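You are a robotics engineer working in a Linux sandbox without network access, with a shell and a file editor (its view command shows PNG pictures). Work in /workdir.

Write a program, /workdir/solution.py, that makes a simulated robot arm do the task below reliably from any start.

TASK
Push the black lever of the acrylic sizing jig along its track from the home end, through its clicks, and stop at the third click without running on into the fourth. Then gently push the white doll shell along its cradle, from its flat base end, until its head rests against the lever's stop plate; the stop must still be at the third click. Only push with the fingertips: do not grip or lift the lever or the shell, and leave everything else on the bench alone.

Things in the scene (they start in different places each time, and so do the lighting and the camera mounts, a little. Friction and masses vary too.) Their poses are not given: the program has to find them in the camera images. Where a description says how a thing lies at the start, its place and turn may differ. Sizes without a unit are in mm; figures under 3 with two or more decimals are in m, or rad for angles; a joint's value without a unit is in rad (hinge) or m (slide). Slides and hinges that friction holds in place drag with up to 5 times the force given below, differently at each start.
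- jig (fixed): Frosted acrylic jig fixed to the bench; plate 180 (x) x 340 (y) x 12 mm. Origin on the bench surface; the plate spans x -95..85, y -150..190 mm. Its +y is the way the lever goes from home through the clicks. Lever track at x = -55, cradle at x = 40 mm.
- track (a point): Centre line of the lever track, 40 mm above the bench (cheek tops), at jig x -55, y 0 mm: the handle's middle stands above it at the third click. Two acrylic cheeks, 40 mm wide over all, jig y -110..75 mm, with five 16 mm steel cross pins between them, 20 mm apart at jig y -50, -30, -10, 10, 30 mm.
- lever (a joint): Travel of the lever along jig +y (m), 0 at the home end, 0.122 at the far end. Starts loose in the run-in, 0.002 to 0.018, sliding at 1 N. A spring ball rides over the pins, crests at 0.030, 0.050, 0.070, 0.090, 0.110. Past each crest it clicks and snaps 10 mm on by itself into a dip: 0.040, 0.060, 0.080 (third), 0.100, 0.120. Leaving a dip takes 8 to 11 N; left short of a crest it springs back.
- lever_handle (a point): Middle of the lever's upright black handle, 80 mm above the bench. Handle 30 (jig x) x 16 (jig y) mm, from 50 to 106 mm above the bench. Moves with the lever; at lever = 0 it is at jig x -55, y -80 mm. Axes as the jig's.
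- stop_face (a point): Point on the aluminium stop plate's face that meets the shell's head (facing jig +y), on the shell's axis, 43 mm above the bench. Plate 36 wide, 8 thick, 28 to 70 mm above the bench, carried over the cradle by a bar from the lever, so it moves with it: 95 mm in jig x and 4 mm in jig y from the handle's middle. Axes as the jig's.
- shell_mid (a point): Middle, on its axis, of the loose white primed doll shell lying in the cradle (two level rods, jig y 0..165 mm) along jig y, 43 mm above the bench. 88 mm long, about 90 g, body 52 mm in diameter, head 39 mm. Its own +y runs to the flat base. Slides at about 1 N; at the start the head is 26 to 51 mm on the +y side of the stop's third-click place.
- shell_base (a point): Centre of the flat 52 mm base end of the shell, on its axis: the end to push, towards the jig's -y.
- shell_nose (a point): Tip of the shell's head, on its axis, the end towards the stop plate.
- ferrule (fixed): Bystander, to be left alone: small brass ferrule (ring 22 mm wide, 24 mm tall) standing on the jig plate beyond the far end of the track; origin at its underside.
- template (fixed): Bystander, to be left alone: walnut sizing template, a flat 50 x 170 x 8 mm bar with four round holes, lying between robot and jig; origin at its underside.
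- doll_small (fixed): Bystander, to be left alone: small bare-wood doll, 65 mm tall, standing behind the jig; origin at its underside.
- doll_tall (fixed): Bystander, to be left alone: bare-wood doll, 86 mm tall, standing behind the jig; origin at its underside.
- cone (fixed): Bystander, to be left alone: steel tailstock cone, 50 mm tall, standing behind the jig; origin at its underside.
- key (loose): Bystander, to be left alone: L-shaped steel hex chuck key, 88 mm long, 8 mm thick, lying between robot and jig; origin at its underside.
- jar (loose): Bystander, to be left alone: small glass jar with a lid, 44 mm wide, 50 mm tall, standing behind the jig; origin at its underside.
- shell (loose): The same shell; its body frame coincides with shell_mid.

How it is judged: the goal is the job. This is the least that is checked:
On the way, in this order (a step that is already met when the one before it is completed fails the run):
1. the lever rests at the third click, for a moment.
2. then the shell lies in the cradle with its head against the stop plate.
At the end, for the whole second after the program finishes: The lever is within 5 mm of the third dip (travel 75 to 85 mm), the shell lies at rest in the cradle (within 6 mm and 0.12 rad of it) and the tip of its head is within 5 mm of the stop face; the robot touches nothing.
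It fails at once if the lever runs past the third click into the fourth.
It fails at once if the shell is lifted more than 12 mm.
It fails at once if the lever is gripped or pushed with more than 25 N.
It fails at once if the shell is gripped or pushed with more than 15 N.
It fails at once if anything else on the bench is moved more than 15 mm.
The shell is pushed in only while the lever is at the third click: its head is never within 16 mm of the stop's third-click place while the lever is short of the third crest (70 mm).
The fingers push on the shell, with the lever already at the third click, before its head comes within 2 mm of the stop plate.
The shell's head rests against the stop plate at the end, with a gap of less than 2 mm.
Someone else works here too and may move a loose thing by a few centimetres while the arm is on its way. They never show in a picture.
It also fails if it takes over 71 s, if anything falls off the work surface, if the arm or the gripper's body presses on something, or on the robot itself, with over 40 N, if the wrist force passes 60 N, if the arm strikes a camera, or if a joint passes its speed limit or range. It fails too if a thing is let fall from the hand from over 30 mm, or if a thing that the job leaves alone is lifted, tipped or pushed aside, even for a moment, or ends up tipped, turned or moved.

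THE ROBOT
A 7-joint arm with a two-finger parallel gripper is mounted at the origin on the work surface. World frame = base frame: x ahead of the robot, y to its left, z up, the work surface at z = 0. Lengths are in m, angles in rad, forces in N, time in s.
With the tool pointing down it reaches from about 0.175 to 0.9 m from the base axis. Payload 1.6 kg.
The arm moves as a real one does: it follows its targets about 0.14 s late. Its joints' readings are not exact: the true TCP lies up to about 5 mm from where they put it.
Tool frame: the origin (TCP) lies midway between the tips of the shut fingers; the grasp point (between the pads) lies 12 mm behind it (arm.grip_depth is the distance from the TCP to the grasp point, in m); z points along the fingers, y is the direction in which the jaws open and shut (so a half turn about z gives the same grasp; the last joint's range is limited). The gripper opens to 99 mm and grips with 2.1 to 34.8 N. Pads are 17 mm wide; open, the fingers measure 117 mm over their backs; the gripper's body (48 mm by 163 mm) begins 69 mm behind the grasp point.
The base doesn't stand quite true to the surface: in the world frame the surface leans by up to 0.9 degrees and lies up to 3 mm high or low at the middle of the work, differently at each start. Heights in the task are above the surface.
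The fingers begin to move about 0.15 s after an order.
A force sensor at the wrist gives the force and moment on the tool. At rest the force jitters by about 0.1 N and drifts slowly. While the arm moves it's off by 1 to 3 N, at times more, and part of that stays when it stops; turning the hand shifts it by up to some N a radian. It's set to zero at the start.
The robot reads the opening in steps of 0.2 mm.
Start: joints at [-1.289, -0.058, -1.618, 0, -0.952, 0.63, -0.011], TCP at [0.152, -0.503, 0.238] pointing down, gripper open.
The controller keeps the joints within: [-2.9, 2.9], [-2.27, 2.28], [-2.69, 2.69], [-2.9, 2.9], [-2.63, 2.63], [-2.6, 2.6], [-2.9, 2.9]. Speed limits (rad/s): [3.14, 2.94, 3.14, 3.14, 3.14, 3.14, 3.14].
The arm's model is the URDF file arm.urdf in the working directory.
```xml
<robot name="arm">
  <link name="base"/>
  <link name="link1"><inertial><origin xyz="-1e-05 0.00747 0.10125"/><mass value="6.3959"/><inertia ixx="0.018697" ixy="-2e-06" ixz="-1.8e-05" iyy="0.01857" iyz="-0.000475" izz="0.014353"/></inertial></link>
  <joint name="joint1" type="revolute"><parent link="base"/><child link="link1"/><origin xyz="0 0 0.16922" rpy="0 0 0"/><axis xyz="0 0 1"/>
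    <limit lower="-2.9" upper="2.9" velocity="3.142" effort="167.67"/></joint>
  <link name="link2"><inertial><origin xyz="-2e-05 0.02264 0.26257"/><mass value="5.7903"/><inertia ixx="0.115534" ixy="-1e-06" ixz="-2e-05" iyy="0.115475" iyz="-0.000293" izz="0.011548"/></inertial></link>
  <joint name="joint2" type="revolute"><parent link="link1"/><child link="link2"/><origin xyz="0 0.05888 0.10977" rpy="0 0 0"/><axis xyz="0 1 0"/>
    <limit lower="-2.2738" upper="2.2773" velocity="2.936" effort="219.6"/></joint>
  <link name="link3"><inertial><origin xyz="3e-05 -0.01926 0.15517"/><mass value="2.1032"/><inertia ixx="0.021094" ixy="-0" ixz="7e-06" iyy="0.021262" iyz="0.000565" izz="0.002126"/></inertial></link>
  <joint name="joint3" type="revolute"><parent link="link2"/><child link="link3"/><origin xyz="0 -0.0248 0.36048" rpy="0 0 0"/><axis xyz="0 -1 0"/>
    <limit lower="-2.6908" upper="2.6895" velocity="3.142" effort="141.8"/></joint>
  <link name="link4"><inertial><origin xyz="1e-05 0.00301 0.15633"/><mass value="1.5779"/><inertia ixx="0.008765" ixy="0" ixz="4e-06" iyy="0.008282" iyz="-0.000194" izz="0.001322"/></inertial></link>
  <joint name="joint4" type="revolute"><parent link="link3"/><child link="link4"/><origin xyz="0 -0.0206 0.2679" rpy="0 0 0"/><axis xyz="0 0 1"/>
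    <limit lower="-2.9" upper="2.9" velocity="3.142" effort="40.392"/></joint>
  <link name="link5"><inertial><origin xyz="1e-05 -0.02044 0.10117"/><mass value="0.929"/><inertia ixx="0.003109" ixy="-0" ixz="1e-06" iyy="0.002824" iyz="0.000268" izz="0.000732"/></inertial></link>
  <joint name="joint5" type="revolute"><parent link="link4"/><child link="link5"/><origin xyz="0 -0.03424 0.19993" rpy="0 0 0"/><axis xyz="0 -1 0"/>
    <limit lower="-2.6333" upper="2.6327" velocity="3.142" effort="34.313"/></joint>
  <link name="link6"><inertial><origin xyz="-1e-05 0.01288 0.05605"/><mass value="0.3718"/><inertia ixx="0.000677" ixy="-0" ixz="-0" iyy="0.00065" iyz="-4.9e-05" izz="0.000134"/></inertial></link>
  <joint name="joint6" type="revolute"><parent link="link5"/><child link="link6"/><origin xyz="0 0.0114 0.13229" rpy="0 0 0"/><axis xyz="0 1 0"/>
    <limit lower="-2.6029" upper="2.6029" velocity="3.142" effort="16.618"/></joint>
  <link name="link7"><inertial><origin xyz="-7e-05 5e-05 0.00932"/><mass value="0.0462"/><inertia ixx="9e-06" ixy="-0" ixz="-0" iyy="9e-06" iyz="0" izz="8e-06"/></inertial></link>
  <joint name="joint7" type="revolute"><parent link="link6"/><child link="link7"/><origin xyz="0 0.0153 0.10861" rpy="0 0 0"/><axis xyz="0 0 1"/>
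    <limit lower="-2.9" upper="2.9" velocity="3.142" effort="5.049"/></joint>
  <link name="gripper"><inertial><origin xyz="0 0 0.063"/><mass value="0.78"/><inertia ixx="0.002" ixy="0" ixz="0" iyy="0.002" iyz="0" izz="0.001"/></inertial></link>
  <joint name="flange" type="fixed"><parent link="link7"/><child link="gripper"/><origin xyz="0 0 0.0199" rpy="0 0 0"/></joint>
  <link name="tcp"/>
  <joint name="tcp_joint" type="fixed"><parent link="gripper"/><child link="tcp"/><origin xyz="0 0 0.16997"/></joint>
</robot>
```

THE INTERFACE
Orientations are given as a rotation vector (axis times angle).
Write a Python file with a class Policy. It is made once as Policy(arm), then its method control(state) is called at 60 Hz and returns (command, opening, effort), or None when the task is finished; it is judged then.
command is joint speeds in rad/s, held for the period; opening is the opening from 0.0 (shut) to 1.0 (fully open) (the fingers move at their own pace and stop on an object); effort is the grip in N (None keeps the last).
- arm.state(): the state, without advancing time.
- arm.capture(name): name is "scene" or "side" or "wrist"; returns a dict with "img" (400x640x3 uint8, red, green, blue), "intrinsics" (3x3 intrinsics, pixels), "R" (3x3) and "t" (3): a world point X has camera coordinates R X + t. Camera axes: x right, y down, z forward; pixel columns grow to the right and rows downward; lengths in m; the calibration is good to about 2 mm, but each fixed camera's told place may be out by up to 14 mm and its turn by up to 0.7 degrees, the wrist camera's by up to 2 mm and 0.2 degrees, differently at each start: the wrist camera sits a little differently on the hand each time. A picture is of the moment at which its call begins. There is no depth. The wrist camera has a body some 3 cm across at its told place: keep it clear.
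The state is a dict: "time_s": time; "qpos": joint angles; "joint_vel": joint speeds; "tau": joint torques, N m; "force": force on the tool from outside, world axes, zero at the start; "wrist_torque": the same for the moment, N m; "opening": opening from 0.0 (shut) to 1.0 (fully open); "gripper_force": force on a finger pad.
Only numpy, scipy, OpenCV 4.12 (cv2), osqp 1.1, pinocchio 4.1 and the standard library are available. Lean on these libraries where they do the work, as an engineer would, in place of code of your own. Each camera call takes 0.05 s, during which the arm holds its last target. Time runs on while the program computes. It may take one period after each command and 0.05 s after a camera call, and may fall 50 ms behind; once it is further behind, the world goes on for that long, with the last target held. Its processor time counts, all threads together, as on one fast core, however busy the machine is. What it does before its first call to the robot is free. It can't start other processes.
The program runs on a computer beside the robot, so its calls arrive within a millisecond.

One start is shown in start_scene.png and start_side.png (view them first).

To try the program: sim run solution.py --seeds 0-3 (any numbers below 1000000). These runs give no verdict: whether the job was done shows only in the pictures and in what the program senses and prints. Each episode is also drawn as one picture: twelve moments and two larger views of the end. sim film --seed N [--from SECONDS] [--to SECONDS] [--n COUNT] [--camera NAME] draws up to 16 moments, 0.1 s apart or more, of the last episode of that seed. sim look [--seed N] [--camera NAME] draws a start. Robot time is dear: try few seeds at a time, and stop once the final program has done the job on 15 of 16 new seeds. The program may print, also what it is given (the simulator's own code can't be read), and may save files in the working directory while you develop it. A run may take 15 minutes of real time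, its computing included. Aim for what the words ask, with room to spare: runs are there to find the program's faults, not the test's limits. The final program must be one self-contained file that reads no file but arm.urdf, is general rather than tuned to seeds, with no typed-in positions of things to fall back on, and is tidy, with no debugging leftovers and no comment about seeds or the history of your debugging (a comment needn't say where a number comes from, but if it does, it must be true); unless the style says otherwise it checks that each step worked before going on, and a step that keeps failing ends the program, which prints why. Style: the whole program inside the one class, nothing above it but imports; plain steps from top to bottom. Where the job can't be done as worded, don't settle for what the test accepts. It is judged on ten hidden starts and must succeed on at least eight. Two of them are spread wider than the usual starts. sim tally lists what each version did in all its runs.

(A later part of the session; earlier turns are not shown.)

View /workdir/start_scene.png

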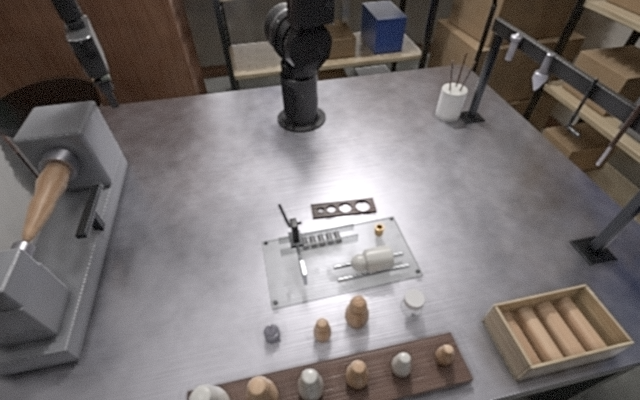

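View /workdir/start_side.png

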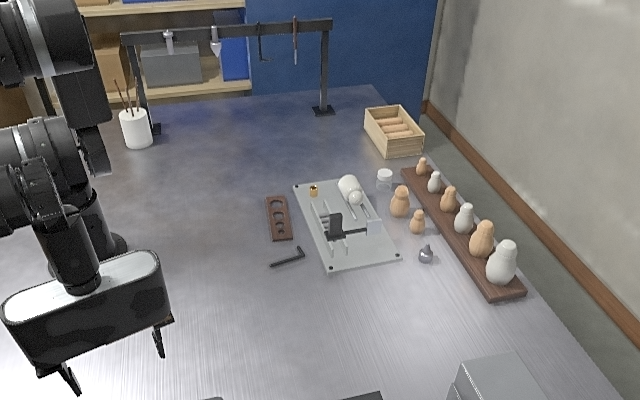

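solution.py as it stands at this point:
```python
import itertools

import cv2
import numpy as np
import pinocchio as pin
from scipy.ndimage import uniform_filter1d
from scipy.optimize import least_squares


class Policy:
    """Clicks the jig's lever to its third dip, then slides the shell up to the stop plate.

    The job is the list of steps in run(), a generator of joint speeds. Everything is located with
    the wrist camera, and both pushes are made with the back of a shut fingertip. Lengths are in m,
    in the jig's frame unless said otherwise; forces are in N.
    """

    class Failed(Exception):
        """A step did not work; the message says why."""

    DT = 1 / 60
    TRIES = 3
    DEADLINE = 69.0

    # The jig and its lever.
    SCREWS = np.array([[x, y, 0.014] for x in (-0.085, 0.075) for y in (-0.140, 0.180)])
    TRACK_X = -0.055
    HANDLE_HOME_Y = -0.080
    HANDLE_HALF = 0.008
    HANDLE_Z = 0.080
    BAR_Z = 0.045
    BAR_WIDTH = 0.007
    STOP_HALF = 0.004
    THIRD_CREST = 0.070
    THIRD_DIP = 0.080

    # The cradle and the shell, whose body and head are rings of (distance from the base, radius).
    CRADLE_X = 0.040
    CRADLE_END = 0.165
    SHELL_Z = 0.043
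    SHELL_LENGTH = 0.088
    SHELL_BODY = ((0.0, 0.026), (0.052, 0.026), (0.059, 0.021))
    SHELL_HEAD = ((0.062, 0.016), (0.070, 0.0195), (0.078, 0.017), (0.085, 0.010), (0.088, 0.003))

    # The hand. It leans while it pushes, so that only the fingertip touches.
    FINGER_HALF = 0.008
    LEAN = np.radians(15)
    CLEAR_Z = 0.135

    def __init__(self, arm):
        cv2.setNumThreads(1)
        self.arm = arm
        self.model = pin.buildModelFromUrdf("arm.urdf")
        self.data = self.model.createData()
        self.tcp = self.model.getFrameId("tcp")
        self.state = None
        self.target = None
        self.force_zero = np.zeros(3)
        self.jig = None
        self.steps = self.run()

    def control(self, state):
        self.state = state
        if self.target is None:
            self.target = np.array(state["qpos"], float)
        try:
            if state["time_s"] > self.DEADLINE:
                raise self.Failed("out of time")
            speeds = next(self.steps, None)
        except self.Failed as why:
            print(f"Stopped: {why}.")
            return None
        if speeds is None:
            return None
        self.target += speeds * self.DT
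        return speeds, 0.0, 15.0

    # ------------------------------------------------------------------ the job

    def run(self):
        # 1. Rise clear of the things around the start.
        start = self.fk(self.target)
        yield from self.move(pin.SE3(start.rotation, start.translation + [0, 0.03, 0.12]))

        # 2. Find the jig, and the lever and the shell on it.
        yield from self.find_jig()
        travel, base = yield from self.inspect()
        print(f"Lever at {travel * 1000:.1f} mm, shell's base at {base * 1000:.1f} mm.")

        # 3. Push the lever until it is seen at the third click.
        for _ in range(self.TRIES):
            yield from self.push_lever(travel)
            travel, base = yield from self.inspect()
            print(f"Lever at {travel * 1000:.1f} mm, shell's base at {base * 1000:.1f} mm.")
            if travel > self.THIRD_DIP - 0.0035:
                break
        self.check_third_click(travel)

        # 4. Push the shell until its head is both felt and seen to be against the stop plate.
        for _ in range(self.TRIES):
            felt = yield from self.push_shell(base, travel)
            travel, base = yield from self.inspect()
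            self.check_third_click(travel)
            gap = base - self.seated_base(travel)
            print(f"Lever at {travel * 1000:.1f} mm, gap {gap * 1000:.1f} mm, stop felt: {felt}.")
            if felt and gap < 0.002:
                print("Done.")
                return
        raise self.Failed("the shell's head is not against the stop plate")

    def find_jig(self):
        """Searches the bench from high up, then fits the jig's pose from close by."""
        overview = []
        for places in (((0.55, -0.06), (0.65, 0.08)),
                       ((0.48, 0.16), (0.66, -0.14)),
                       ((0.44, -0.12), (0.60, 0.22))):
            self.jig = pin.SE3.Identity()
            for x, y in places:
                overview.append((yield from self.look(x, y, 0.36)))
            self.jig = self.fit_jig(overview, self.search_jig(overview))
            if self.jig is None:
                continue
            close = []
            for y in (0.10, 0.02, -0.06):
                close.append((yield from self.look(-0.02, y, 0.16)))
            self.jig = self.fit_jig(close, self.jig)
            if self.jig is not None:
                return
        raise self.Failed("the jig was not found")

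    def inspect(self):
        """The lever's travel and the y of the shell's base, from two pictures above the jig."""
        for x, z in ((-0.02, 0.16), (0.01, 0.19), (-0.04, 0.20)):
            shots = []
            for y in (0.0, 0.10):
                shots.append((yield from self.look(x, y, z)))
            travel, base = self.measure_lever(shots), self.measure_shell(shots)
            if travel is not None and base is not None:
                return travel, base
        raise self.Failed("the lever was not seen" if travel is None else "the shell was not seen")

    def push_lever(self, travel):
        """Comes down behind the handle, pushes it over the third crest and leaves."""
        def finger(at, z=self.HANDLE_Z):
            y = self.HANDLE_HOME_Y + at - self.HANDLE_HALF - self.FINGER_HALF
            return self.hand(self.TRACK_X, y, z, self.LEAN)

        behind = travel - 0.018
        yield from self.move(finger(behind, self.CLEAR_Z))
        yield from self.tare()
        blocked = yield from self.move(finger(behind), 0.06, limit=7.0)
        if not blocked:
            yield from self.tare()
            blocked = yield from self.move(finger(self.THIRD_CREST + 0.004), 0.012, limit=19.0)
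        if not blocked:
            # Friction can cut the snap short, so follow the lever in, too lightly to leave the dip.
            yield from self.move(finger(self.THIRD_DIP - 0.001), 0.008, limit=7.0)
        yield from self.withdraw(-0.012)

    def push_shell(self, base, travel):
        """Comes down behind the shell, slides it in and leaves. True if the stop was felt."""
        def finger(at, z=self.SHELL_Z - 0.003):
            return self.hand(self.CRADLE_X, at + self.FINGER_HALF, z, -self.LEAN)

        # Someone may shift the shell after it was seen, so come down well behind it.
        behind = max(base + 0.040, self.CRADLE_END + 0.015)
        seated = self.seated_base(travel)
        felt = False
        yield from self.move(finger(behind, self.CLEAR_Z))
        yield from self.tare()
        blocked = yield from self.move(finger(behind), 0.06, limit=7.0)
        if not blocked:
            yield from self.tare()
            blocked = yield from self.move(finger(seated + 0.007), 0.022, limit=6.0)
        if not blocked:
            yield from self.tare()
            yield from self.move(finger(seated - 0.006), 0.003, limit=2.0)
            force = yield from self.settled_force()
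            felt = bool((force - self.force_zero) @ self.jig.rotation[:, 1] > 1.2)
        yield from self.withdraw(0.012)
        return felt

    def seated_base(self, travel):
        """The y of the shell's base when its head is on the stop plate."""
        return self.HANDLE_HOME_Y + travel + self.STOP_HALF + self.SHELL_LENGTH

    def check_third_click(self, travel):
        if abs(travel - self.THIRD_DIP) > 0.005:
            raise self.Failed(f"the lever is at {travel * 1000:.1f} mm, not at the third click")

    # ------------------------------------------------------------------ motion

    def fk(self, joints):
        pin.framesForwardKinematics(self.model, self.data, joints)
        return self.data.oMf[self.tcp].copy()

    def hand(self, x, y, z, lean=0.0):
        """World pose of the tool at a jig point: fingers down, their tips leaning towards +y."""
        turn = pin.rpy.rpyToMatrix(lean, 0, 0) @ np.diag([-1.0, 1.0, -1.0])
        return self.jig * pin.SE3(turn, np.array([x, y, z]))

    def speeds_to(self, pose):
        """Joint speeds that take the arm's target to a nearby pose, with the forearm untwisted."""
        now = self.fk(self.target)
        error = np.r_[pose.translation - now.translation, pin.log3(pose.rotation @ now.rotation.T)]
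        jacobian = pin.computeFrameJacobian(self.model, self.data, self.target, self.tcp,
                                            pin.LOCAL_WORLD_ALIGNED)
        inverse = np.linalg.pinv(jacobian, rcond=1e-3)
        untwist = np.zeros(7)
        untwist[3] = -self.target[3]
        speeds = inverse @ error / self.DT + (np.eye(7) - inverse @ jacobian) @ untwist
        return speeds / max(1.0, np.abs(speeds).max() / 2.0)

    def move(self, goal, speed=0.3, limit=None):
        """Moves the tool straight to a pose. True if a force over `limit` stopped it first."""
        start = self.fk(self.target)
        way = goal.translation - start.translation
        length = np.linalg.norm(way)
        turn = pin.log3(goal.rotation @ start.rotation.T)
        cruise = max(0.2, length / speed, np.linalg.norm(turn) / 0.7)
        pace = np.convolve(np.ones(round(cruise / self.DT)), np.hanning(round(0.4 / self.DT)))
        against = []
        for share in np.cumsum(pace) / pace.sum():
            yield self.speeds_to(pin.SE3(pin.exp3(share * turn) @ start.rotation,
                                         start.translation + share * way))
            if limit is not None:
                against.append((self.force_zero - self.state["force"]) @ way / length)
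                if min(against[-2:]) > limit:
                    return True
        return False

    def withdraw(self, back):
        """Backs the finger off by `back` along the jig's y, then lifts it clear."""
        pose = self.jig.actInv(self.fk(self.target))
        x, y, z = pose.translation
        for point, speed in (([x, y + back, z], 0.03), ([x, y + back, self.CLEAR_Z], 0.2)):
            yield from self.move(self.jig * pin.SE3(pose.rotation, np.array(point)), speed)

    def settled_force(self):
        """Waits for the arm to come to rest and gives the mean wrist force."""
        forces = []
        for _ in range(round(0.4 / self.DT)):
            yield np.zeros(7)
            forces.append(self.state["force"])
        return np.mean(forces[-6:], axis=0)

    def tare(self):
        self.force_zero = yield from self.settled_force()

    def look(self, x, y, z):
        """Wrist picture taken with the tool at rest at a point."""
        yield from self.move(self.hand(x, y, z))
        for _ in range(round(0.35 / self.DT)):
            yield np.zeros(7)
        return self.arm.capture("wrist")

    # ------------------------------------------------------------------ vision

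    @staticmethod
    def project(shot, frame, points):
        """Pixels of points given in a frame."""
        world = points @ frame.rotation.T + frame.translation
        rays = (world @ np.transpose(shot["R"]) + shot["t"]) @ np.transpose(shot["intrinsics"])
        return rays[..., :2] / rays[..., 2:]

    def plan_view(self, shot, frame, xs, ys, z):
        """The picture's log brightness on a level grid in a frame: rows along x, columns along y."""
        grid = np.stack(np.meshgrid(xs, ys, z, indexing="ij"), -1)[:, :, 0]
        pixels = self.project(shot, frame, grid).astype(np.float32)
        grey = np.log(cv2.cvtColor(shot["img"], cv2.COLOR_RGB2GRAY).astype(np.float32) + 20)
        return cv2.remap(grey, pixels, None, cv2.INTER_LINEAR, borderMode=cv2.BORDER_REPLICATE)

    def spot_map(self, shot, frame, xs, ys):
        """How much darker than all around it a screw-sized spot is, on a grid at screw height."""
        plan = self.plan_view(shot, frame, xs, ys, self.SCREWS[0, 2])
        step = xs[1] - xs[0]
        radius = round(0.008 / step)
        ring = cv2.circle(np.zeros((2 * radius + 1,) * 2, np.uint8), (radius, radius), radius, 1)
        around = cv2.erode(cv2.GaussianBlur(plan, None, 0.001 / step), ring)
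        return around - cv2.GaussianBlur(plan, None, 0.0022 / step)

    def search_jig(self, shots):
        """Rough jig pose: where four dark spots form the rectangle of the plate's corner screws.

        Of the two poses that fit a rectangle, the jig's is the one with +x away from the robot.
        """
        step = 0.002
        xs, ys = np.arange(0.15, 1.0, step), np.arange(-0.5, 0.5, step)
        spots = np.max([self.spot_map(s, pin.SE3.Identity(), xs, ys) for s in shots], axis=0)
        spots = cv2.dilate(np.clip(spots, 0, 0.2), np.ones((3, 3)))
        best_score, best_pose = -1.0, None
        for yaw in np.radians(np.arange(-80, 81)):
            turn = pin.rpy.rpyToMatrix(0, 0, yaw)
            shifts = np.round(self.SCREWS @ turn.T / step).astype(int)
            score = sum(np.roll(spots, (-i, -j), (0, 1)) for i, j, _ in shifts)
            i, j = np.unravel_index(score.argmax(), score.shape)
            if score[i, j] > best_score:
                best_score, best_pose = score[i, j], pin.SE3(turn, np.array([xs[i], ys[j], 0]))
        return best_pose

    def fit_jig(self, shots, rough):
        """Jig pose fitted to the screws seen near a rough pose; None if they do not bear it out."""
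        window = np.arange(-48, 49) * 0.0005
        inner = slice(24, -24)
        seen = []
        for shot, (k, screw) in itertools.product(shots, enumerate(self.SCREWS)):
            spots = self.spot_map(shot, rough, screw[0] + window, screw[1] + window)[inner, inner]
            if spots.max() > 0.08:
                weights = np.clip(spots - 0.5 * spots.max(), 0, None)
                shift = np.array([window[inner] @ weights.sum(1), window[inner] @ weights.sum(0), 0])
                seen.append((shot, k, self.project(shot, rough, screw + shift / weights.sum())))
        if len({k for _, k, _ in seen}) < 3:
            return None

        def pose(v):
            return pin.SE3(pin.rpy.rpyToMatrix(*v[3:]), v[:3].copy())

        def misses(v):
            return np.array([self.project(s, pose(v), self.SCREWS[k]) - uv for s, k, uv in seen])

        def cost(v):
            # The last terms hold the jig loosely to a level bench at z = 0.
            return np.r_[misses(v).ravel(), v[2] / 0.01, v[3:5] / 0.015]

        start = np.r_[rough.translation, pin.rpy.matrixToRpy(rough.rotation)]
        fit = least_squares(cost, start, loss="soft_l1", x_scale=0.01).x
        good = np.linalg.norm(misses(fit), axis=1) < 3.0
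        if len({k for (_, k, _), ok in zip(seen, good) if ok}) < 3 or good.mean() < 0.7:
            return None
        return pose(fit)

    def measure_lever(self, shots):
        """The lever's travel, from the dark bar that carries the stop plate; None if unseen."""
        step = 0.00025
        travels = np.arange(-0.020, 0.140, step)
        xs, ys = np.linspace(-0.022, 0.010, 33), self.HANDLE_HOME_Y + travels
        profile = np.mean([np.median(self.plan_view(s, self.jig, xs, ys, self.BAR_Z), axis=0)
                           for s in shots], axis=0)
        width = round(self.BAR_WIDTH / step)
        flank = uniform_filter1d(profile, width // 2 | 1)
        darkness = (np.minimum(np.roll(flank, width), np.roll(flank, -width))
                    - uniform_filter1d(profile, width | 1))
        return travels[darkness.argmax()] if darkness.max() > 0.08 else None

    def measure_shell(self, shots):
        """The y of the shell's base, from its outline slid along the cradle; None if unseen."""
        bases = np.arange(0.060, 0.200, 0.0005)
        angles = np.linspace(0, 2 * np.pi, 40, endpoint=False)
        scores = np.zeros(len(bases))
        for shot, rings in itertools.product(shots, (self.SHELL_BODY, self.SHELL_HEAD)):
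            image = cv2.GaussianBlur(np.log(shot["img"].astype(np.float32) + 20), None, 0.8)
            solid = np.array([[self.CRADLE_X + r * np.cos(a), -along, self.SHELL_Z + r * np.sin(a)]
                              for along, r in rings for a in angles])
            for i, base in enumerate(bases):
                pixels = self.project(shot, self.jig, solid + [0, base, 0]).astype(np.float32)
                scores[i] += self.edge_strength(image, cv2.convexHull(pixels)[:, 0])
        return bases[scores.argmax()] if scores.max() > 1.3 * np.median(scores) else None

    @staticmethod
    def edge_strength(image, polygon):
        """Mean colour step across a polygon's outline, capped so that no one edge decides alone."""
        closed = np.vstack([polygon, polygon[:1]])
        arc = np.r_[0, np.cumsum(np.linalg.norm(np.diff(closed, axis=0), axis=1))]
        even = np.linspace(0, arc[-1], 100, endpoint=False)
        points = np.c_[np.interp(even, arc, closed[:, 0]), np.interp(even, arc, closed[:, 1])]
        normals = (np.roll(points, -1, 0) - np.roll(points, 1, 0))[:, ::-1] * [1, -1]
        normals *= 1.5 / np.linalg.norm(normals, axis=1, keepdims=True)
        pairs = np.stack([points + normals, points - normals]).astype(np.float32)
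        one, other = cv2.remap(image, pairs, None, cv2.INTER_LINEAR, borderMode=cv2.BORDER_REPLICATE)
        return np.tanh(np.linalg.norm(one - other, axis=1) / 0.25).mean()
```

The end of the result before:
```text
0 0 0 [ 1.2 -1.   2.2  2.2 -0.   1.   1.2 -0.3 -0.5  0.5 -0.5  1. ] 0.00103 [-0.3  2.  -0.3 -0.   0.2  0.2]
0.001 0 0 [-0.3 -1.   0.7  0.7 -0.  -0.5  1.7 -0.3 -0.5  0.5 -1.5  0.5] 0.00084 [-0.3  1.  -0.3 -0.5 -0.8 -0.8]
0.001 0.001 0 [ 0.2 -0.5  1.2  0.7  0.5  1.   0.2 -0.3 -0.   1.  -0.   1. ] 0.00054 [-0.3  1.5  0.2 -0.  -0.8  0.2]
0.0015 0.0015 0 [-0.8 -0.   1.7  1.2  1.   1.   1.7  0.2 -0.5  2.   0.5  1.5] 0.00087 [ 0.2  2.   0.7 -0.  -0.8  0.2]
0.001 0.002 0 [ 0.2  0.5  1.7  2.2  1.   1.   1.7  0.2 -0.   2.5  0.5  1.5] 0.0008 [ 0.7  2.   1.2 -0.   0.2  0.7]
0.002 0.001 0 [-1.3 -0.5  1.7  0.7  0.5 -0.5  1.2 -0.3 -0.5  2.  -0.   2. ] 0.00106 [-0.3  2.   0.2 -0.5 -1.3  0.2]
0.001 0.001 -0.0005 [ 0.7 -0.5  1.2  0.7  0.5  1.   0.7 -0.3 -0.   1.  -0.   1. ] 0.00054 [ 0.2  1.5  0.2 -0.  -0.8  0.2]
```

```bash
cd /workdir; python3 - <<'E'
s=open('solution.py').read()
s=s.replace("TRIES = 3","TRIES = 2")
s=s.replace('''    # The cradle and the shell, whose body and head are rings of (distance from the base, radius).
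''','''    # The cradle and the shell. Its outline in pictures is given as (distance from base, radius).
''')
s=s.replace("((0.0, 0.026), (0.052","((-0.001, 0.026), (0.052")
s=s.replace("(0.070, 0.0195), (0.078, 0.017), (0.085, 0.010), (0.088, 0.003)","(0.071, 0.0195), (0.079, 0.017), (0.086, 0.010), (0.089, 0.003)")
s=s.replace('''        # 4. Push the shell until its head is both felt and seen to be against the stop plate.
''','''        # 4. Push the shell until the stop plate is felt, and the pictures (good to 2 mm) agree.
''').replace("gap < 0.002","gap < 0.003")
open('solution.py','w').write(s)
E
cat > k.py <<'E'
import numpy as np,pinocchio as pin,itertools
from solution import Policy
np.set_printoptions(precision=2,suppress=True)
class A:
    def capture(s,n): return None
lo=np.full(7,9.);hi=-lo;vm=0;em=0;tm=0
for x,y,yaw in itertools.product((0.42,0.70),(-0.2,0.2),(-0.8,0.8)):
    P=Policy(A()); J=pin.SE3(pin.rpy.rpyToMatrix(0,0,yaw),np.array([x,y,0]))
    P.search_jig=lambda s:J; P.fit_jig=lambda s,r:J
    L=iter([0.002,0.08,0.08,0.08]); P.measure_lever=lambda s:next(L); P.measure_shell=lambda s:0.143
    P.TRIES=1; q=np.array([-1.289,-0.058,-1.618,0,-0.952,0.63,-0.011]);t=0
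    while True:
        r=P.control(dict(time_s=t,qpos=q,force=np.zeros(3)))
        if r is None:break
        q=q+r[0]/60;t+=1/60;lo=np.minimum(lo,q);hi=np.maximum(hi,q);vm=max(vm,abs(r[0]).max())
    tm=max(tm,t)
print(lo,hi,vm,tm)
E
python3 k.py | tail -1; sim run solution.py --seeds 100-107
```

```text
[-1.29 -0.85 -2.53 -0.28 -1.16  0.17 -1.44] [1.06 2.26 1.44 0.27 0.01 2.28 1.33] 2.0 43.6999999999988
seed 100: ran (42.16 s, 0.26 s of it while the program computed)
  peaks (forces smoothed over 0.04 s; joint_speed as a share of its limit): {'wrist_N': 13.83, 'joint_speed': 0.39}
  printed:
    Lever at 17.3 mm, shell's base at 137.5 mm.
    Lever at 79.8 mm, shell's base at 137.5 mm.
    Lever at 79.8 mm, gap 0.7 mm, stop felt: True.
    Done.
seed 101: ran (42.77 s, 0.2 s of it while the program computed)
  peaks (forces smoothed over 0.04 s; joint_speed as a share of its limit): {'wrist_N': 13.9, 'joint_speed': 0.33}
  printed:
    Lever at 6.0 mm, shell's base at 140.0 mm.
    Lever at 80.3 mm, shell's base at 139.5 mm.
    Lever at 80.3 mm, gap -0.3 mm, stop felt: True.
    Done.
seed 102: ran (42.46 s, 0.26 s of it while the program computed)
  peaks (forces smoothed over 0.04 s; joint_speed as a share of its limit): {'wrist_N': 11.7, 'joint_speed': 0.32}
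  printed:
    Lever at 12.3 mm, shell's base at 140.0 mm.
    Lever at 79.5 mm, shell's base at 140.0 mm.
    Lever at 79.5 mm, gap -0.0 mm, stop felt: True.
    Done.
seed 103: ran (41.8 s, 0.25 s of it while the program computed)
  peaks (forces smoothed over 0.04 s; joint_speed as a share of its limit): {'wrist_N': 12.5, 'joint_speed': 0.44}
  printed:
    Lever at 15.0 mm, shell's base at 125.0 mm.
    Lever at 79.5 mm, shell's base at 125.0 mm.
    Lever at 79.8 mm, gap 1.2 mm, stop felt: True.
    Done.
seed 104: ran (43.28 s, 0.19 s of it while the program computed)
  peaks (forces smoothed over 0.04 s; joint_speed as a share of its limit): {'wrist_N': 14.68, 'joint_speed': 0.38}
  printed:
    Lever at 7.5 mm, shell's base at 135.5 mm.
    Lever at 80.0 mm, shell's base at 136.0 mm.
    Lever at 80.0 mm, gap -0.5 mm, stop felt: True.
    Done.
seed 105: ran (42.39 s, 0.26 s of it while the program computed)
  peaks (forces smoothed over 0.04 s; joint_speed as a share of its limit): {'wrist_N': 14.24, 'joint_speed': 0.32}
  printed:
    Lever at 8.0 mm, shell's base at 139.5 mm.
    Lever at 79.8 mm, shell's base at 139.0 mm.
    Lever at 79.8 mm, gap -0.3 mm, stop felt: True.
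    Done.
seed 106: ran (41.69 s, 0.24 s of it while the program computed)
  peaks (forces smoothed over 0.04 s; joint_speed as a share of its limit): {'wrist_N': 12.45, 'joint_speed': 0.33}
  printed:
    Lever at 17.0 mm, shell's base at 126.5 mm.
    Lever at 79.8 mm, shell's base at 126.5 mm.
    Lever at 79.8 mm, gap 1.2 mm, stop felt: True.
    Done.
seed 107: ran (42.42 s, 0.25 s of it while the program computed)
  peaks (forces smoothed over 0.04 s; joint_speed as a share of its limit): {'wrist_N': 11.87, 'joint_speed': 0.35}
  printed:
    Lever at 9.5 mm, shell's base at 129.5 mm.
    Lever at 79.8 mm, shell's base at 128.5 mm.
    Lever at 80.0 mm, gap 0.5 mm, stop felt: True.
    Done.
seed 100 drawn, picture: /workdir/pics/film_20_100.png
seed 101 drawn, picture: /workdir/pics/film_20_101.png
seed 102 drawn, picture: /workdir/pics/film_20_102.png
seed 103 drawn, picture: /workdir/pics/film_20_103.png
seed 104 drawn, picture: /workdir/pics/film_20_104.png
seed 105 drawn, picture: /workdir/pics/film_20_105.png
seed 106 drawn, picture: /workdir/pics/film_20_106.png
seed 107 drawn, picture: /workdir/pics/film_20_107.png
8 run
```

```bash
cd /workdir; cat > k.py <<'E'
import numpy as np,pinocchio as pin,itertools,io,contextlib
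from solution import Policy
np.set_printoptions(precision=2,suppress=True)
class A:
    def capture(s,n): return None
for x,y,yaw in itertools.product((0.44,0.64,0.67,0.70),(-0.18,0.18),(-0.8,-0.55,0.6)):
    lo=np.full(7,9.);hi=-lo;vm=0
    P=Policy(A()); J=pin.SE3(pin.rpy.rpyToMatrix(0,0,yaw),np.array([x,y,0]))
    P.search_jig=lambda s:J; P.fit_jig=lambda s,r:J
    L=iter([0.002,0.08,0.08,0.08]); P.measure_lever=lambda s:next(L); P.measure_shell=lambda s:0.143
    P.TRIES=1; q=np.array([-1.289,-0.058,-1.618,0,-0.952,0.63,-0.011]);t=0
    with contextlib.redirect_stdout(io.StringIO()):
      while True:
        r=P.control(dict(time_s=t,qpos=q,force=np.zeros(3)))
        if r is None:break
        q=q+r[0]/60;t+=1/60;lo=np.minimum(lo,q);hi=np.maximum(hi,q);vm=max(vm,abs(r[0]).max())
    print(x,y,yaw,lo,hi,round(vm,2))
E
python3 k.py; python3 - <<'E'
import cv2,numpy as np
ims=[cv2.imread(f'/workdir/pics/film_20_{s}.png')[675:] for s in range(100,108)]
cv2.imwrite('/workdir/pics/ends.png',cv2.resize(np.vstack([np.hstack(ims[i:i+2]) for i in range(0,8,2)]),None,fx=0.82,fy=0.82,interpolation=cv2.INTER_AREA))
E
```

View /workdir/pics/ends.png

```text
0.44 -0.18 -0.8 [-1.29 -0.38 -2.17 -0.21 -1.1   0.32 -0.16] [ 0.11  0.46 -1.07  0.27 -0.78  0.93  0.83] 1.17
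0.44 -0.18 -0.55 [-1.29 -0.29 -2.09 -0.24 -1.1   0.37 -0.41] [ 0.11  0.36 -1.07  0.27 -0.8   0.93  0.68] 1.09
0.44 -0.18 0.6 [-1.29 -0.57 -2.36 -0.27 -1.1   0.22 -1.27] [ 0.26  0.33 -1.07  0.09 -0.83  0.93  0.11] 1.73
0.44 0.18 -0.8 [-1.29 -0.76 -2.42 -0.09 -1.1   0.18 -0.12] [ 0.48  0.66 -1.07  0.14 -0.73  0.93  1.29] 1.44
0.44 0.18 -0.55 [-1.29 -0.69 -2.38 -0.13 -1.1   0.23 -0.12] [ 0.57  0.62 -1.07  0.23 -0.74  0.93  1.14] 1.39
0.44 0.18 0.6 [-1.29 -0.29 -1.98 -0.27 -1.1   0.37 -0.72] [ 0.96  0.26 -1.07  0.23 -0.82  0.93  0.45] 1.21
0.64 -0.18 -0.8 [-1.29 -0.29 -1.8  -0.2  -1.1   0.4  -0.12] [ 0.11  0.99 -0.63  0.28 -0.63  1.1   0.79] 1.65
0.64 -0.18 -0.55 [-1.29 -0.29 -1.67 -0.23 -1.1   0.46 -0.15] [ 0.11  0.85 -0.85  0.28 -0.67  0.95  0.62] 1.26
0.64 -0.18 0.6 [-1.29 -0.29 -1.87 -0.27 -1.1   0.31 -1.11] [ 0.16  0.75 -0.93  0.13 -0.7   0.98  0.11] 1.21
0.64 0.18 -0.8 [-1.29 -0.29 -1.98 -0.11 -1.1   0.27 -0.12] [ 0.38  1.24 -0.23  0.18 -0.49  1.45  1.16] 2.0
0.64 0.18 -0.55 [-1.29 -0.29 -1.92 -0.15 -1.1   0.32 -0.12] [ 0.45  1.14 -0.4   0.24 -0.56  1.29  0.99] 2.0
0.64 0.18 0.6 [-1.29 -0.29 -1.62 -0.28 -1.1   0.5  -0.68] [ 0.71  0.51 -1.07  0.23 -0.72  0.93  0.2 ] 0.96
0.67 -0.18 -0.8 [-1.29 -0.29 -1.73 -0.2  -1.1   0.42 -0.12] [ 0.11  1.09 -0.47  0.27 -0.58  1.21  0.78] 1.84
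0.67 -0.18 -0.55 [-1.29 -0.29 -1.62 -0.23 -1.1   0.48 -0.12] [ 0.11  0.93 -0.72  0.27 -0.64  1.02  0.61] 1.37
0.67 -0.18 0.6 [-1.29 -0.29 -1.8  -0.27 -1.1   0.34 -1.09] [ 0.15  0.82 -0.82  0.13 -0.69  1.04  0.11] 1.15
0.67 0.18 -0.8 [-1.29 -0.29 -1.91 -0.11 -1.1   0.29 -0.12] [ 0.36  1.43  0.    0.18 -0.21  1.77  1.15] 2.0
0.67 0.18 -0.55 [-1.29 -0.29 -1.84 -0.16 -1.1   0.35 -0.12] [ 0.43  1.26 -0.19  0.24 -0.47  1.46  0.97] 2.0
0.67 0.18 0.6 [-1.29 -0.29 -1.62 -0.28 -1.1   0.53 -0.67] [ 0.68  0.59 -1.07  0.23 -0.7   0.93  0.16] 0.93
0.7 -0.18 -0.8 [-1.29 -0.29 -1.66 -0.2  -1.1   0.44 -0.12] [ 0.11  1.22 -0.27  0.27 -0.5   1.36  0.77] 2.0
0.7 -0.18 -0.55 [-1.29 -0.29 -1.62 -0.23 -1.1   0.51 -0.12] [ 0.11  1.03 -0.57  0.27 -0.59  1.11  0.6 ] 1.52
0.7 -0.18 0.6 [-1.29 -0.29 -1.72 -0.27 -1.1   0.37 -1.07] [ 0.14  0.9  -0.7   0.14 -0.67  1.1   0.11] 1.23
0.7 0.18 -0.8 [-1.29 -0.29 -1.84 -0.14 -1.1   0.31 -0.12] [0.35 2.27 1.46 0.18 0.01 2.29 1.14] 2.0
0.7 0.18 -0.55 [-1.29 -0.29 -1.77 -0.16 -1.1   0.37 -0.12] [ 0.42  1.47  0.01  0.24 -0.17  1.78  0.94] 2.0
0.7 0.18 0.6 [-1.29 -0.29 -1.62 -0.28 -1.1   0.56 -0.67] [ 0.65  0.66 -1.06  0.23 -0.68  0.93  0.13] 0.89
```

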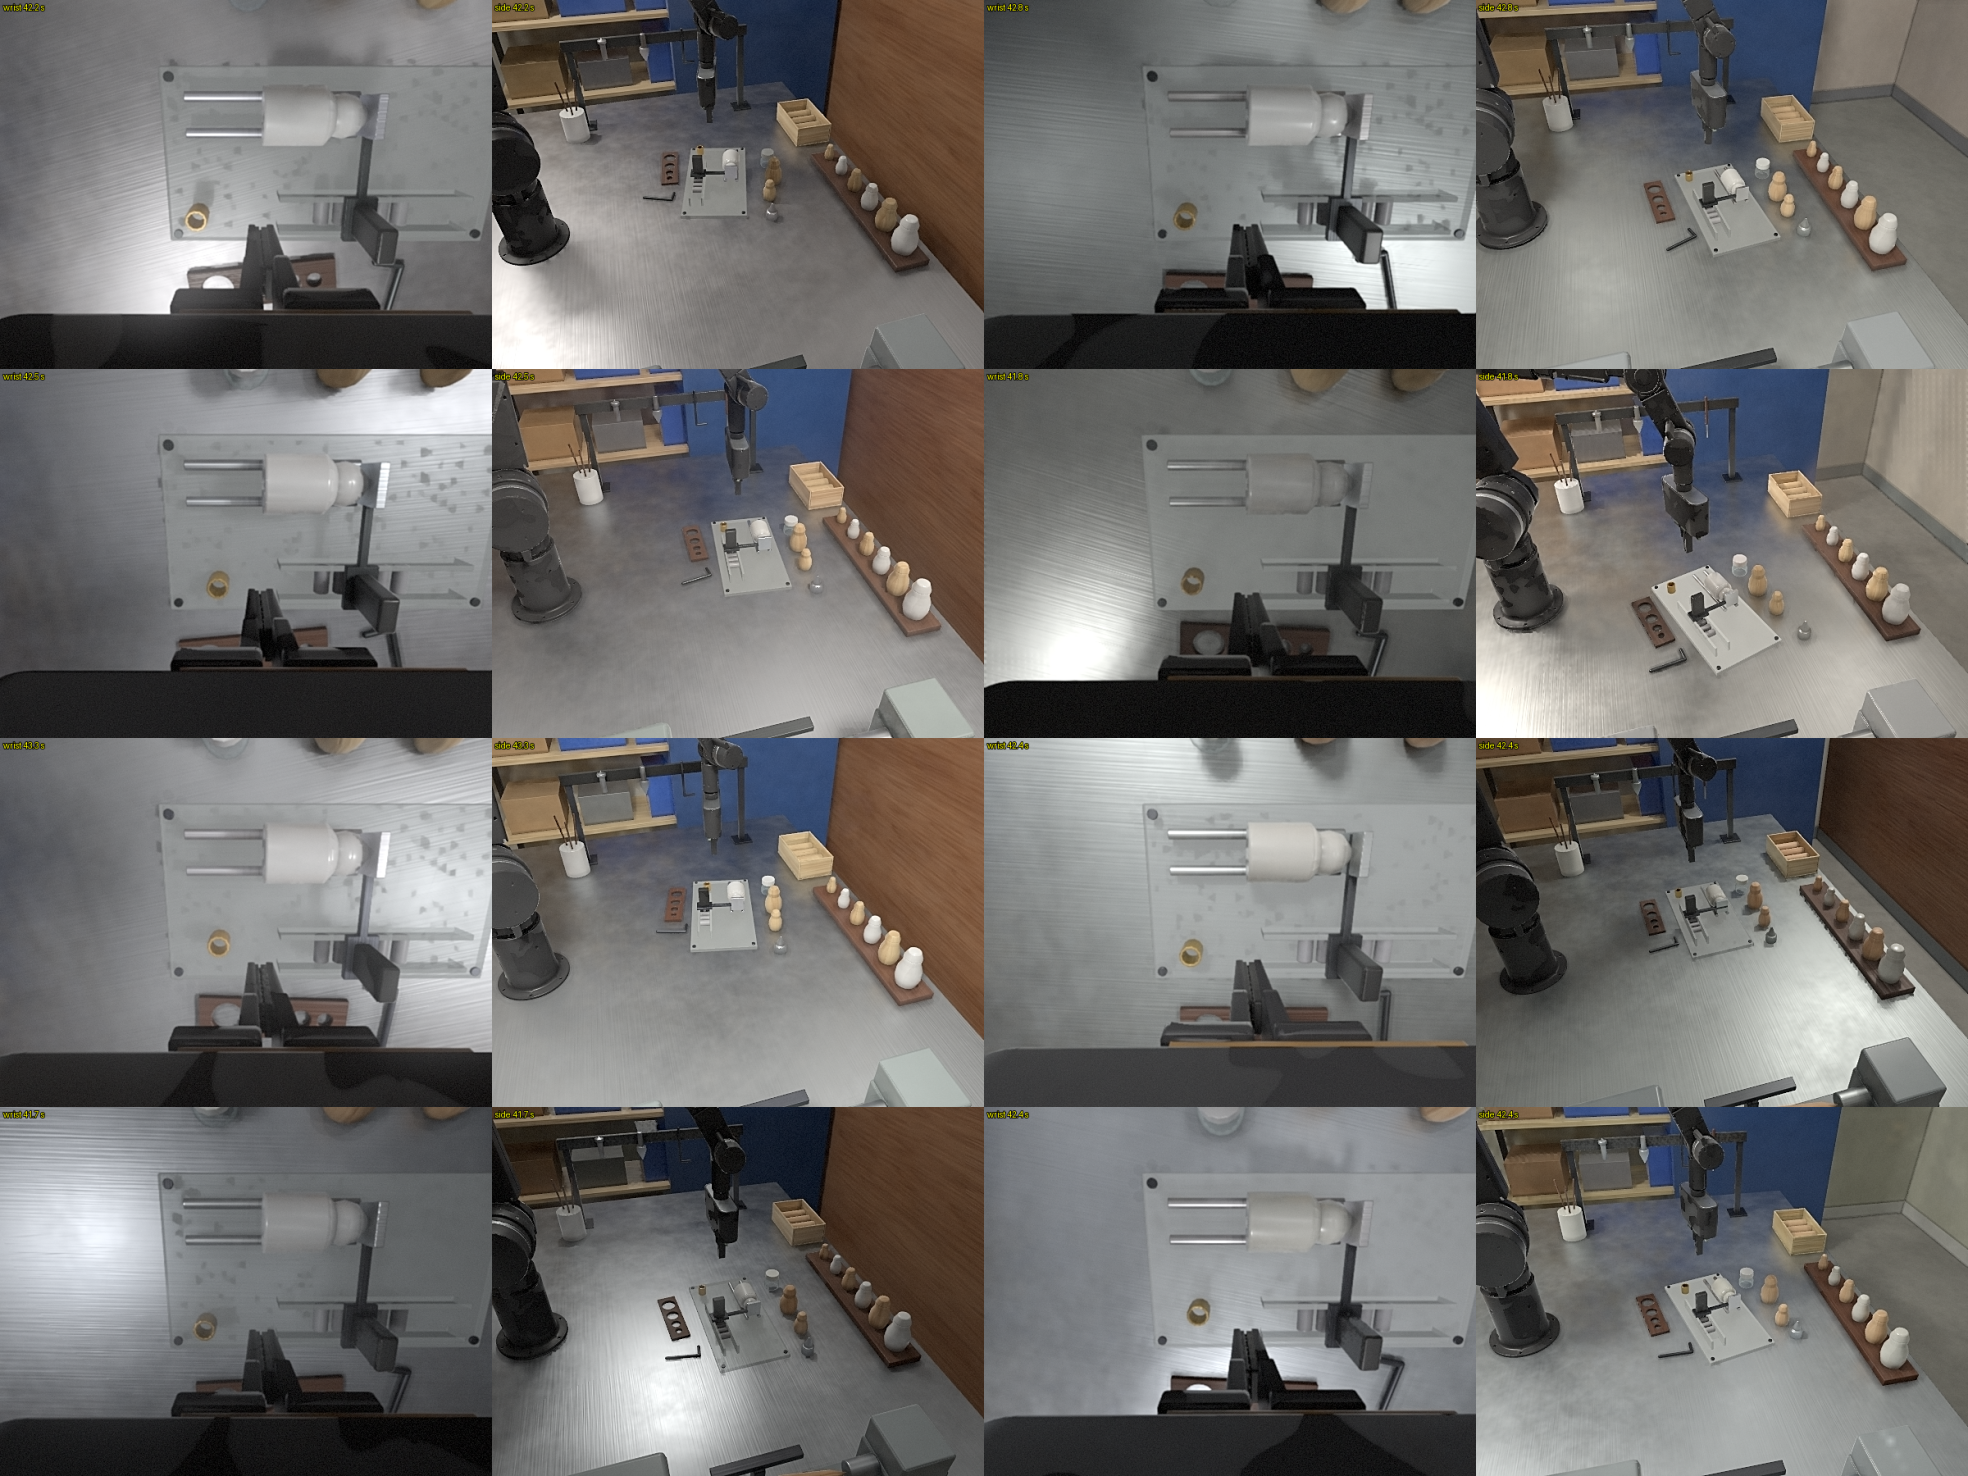

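```bash
cd /workdir; sim run solution.py --seeds 108-115 | grep -v drawn; python3 - <<'E'
import cv2,numpy as np
ims=[cv2.imread(sorted(__import__('glob').glob(f'/workdir/pics/film_*_{s}.png'))[-1])[675:] for s in range(108,116)]
cv2.imwrite('/workdir/pics/ends.png',cv2.resize(np.vstack([np.hstack(ims[i:i+2]) for i in range(0,8,2)]),None,fx=0.82,fy=0.82,interpolation=cv2.INTER_AREA))
E
sim film --seed 108 --from 15 --to 39 --n 12 --camera wrist; sim tally
```

View /workdir/pics/ends.png

```text
seed 108: ran (42.97 s, 0.27 s of it while the program computed)
  peaks (forces smoothed over 0.04 s; joint_speed as a share of its limit): {'wrist_N': 14.27, 'joint_speed': 0.34}
  printed:
    Lever at 5.5 mm, shell's base at 130.0 mm.
    Lever at 79.8 mm, shell's base at 130.0 mm.
    Lever at 80.0 mm, gap -0.0 mm, stop felt: True.
    Done.
seed 109: ran (41.83 s, 0.27 s of it while the program computed)
  peaks (forces smoothed over 0.04 s; joint_speed as a share of its limit): {'wrist_N': 13.26, 'joint_speed': 0.37}
  printed:
    Lever at 11.3 mm, shell's base at 123.0 mm.
    Lever at 80.8 mm, shell's base at 123.0 mm.
    Lever at 80.8 mm, gap -1.8 mm, stop felt: True.
    Done.
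seed 110: ran (43.0 s, 0.25 s of it while the program computed)
  peaks (forces smoothed over 0.04 s; joint_speed as a share of its limit): {'wrist_N': 13.53, 'joint_speed': 0.31}
  printed:
    Lever at 5.5 mm, shell's base at 119.0 mm.
    Lever at 79.8 mm, shell's base at 119.5 mm.
    Lever at 79.8 mm, gap -0.3 mm, stop felt: True.
    Done.
seed 111: ran (42.22 s, 0.2 s of it while the program computed)
  peaks (forces smoothed over 0.04 s; joint_speed as a share of its limit): {'wrist_N': 12.69, 'joint_speed': 0.31}
  printed:
    Lever at 13.8 mm, shell's base at 137.5 mm.
    Lever at 80.0 mm, shell's base at 137.5 mm.
    Lever at 79.8 mm, gap 0.2 mm, stop felt: True.
    Done.
seed 112: ran (42.85 s, 0.2 s of it while the program computed)
  peaks (forces smoothed over 0.04 s; joint_speed as a share of its limit): {'wrist_N': 13.69, 'joint_speed': 0.36}
  printed:
    Lever at 2.8 mm, shell's base at 138.0 mm.
    Lever at 79.8 mm, shell's base at 138.5 mm.
    Lever at 80.0 mm, gap 0.5 mm, stop felt: True.
    Done.
seed 113: ran (42.33 s, 0.21 s of it while the program computed)
  peaks (forces smoothed over 0.04 s; joint_speed as a share of its limit): {'wrist_N': 14.89, 'joint_speed': 0.38}
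  printed:
    Lever at 8.5 mm, shell's base at 130.0 mm.
    Lever at 79.5 mm, shell's base at 130.0 mm.
    Lever at 79.5 mm, gap 0.5 mm, stop felt: True.
    Done.
seed 114: ran (42.67 s, 0.25 s of it while the program computed)
  peaks (forces smoothed over 0.04 s; joint_speed as a share of its limit): {'wrist_N': 13.18, 'joint_speed': 0.43}
  printed:
    Lever at 11.0 mm, shell's base at 129.0 mm.
    Lever at 79.8 mm, shell's base at 129.0 mm.
    Lever at 79.8 mm, gap 0.2 mm, stop felt: True.
    Done.
seed 115: ran (43.23 s, 0.2 s of it while the program computed)
  peaks (forces smoothed over 0.04 s; joint_speed as a share of its limit): {'wrist_N': 14.06, 'joint_speed': 0.32}
  printed:
    Lever at 1.3 mm, shell's base at 133.5 mm.
    Lever at 80.0 mm, shell's base at 133.5 mm.
    Lever at 79.8 mm, gap -0.3 mm, stop felt: True.
    Done.
8 run
picture: /workdir/pics/part_0_108.png
version 1, probe0.py: 1 runs, on seeds 1; peak wrist force 0 N, highest fall 0 mm, largest shift of a thing to be left alone 0 mm
version 2, probe1.py: 3 runs, on seeds 1-3; peak wrist force 1 N, highest fall 0 mm, largest shift of a thing to be left alone 0 mm
version 3, dev.py: 2 runs, on seeds 1-2; peak wrist force 15 N, highest fall 0 mm, largest shift of a thing to be left alone 0 mm
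version 4, dev.py: 6 runs, on seeds 3-8; peak wrist force 15 N, highest fall 0 mm, largest shift of a thing to be left alone 0 mm
version 5, solution.py as it stands: 16 runs, on seeds 100-115; peak wrist force 15 N, highest fall 0 mm, largest shift of a thing to be left alone 0 mm
```

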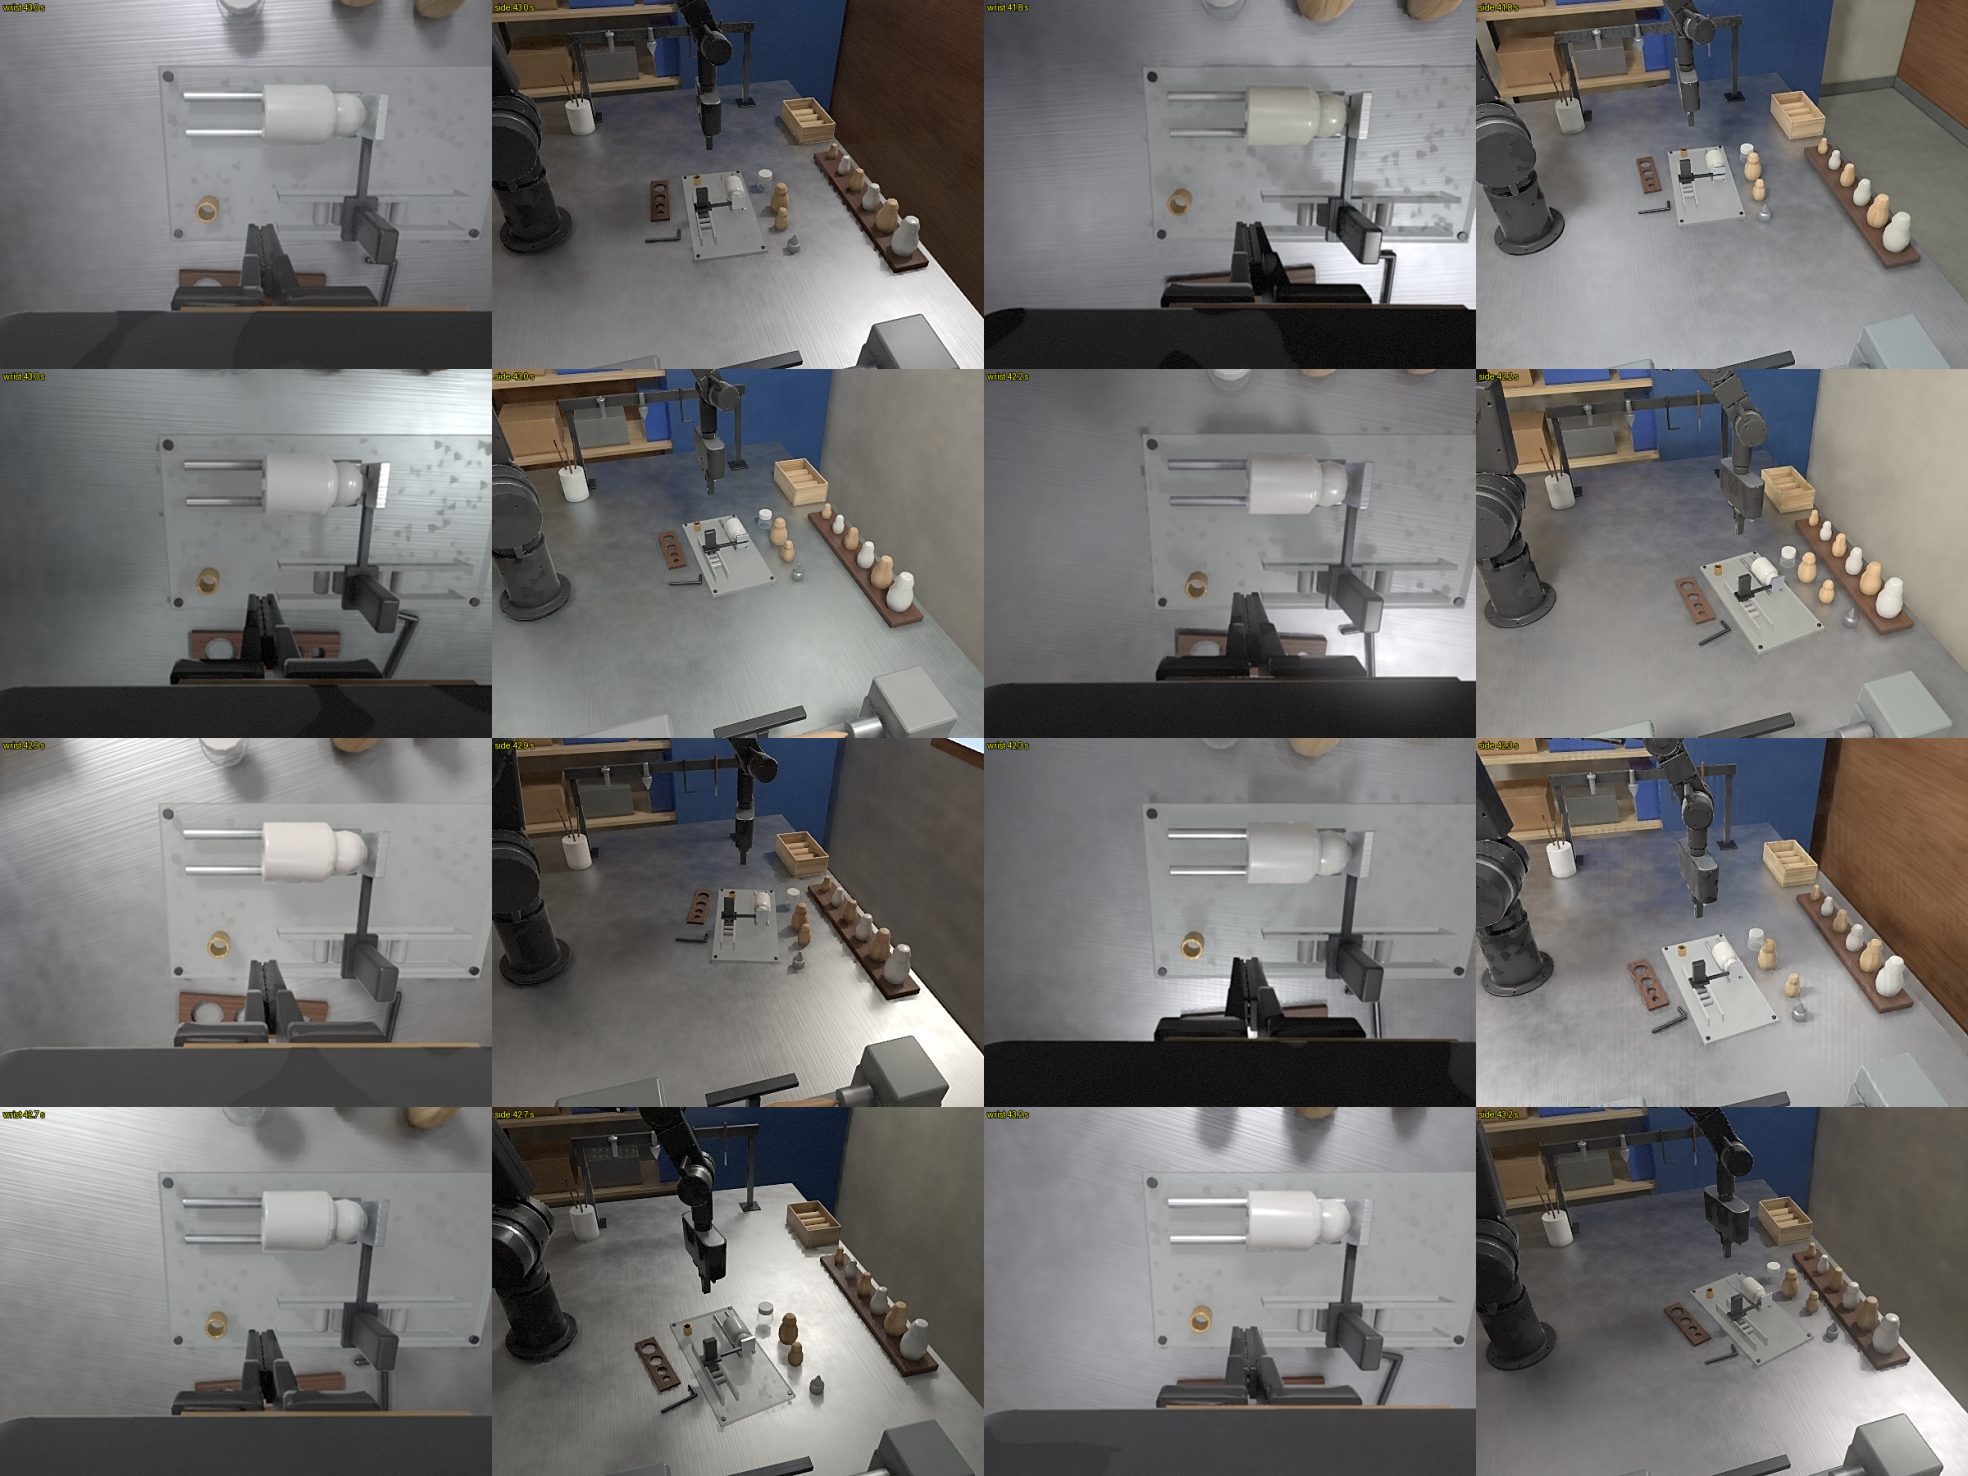

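View /workdir/pics/part_0_108.png

```bash
cd /workdir; mkdir -p scratch; mv probe*.py v.py cal.py t1.py t2.py f.py e.py o.py k.py dev.py wrap.txt data scratch/; rm -rf __pycache__; ls; grep -n "dbg\|mark\|seed\|pickle" solution.py; wc -l solution.py
```

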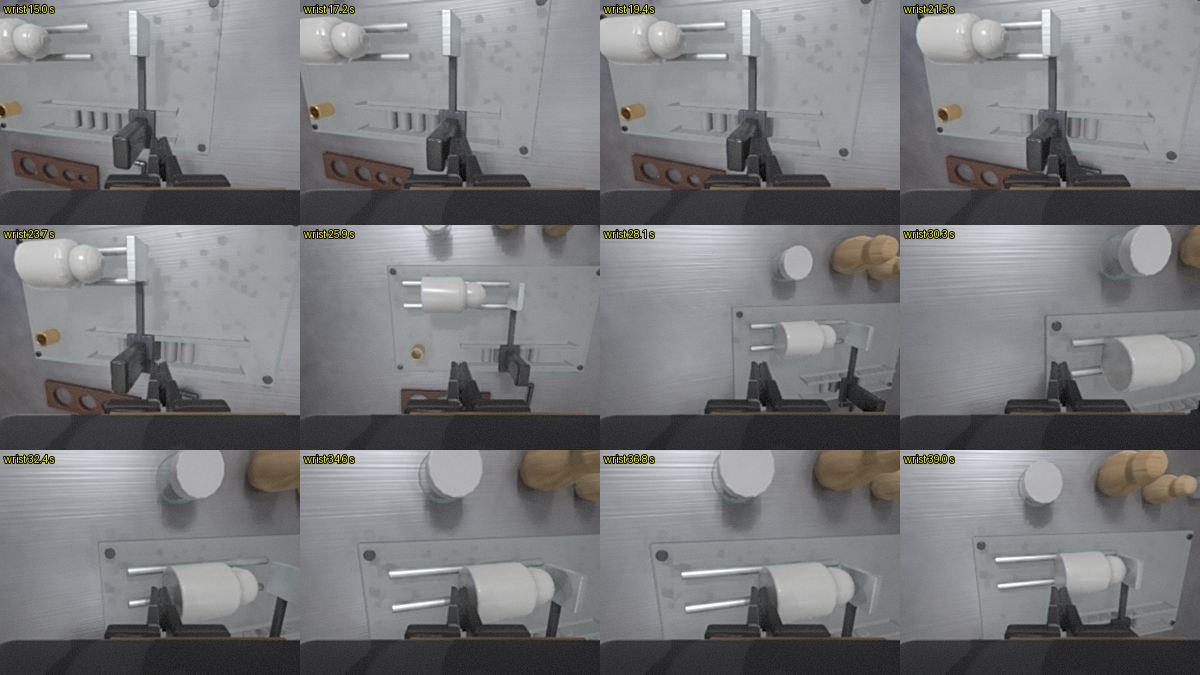

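```text
arm.urdf
pics
scratch
solution.py
start_scene.png
start_side.png
370 solution.py
```

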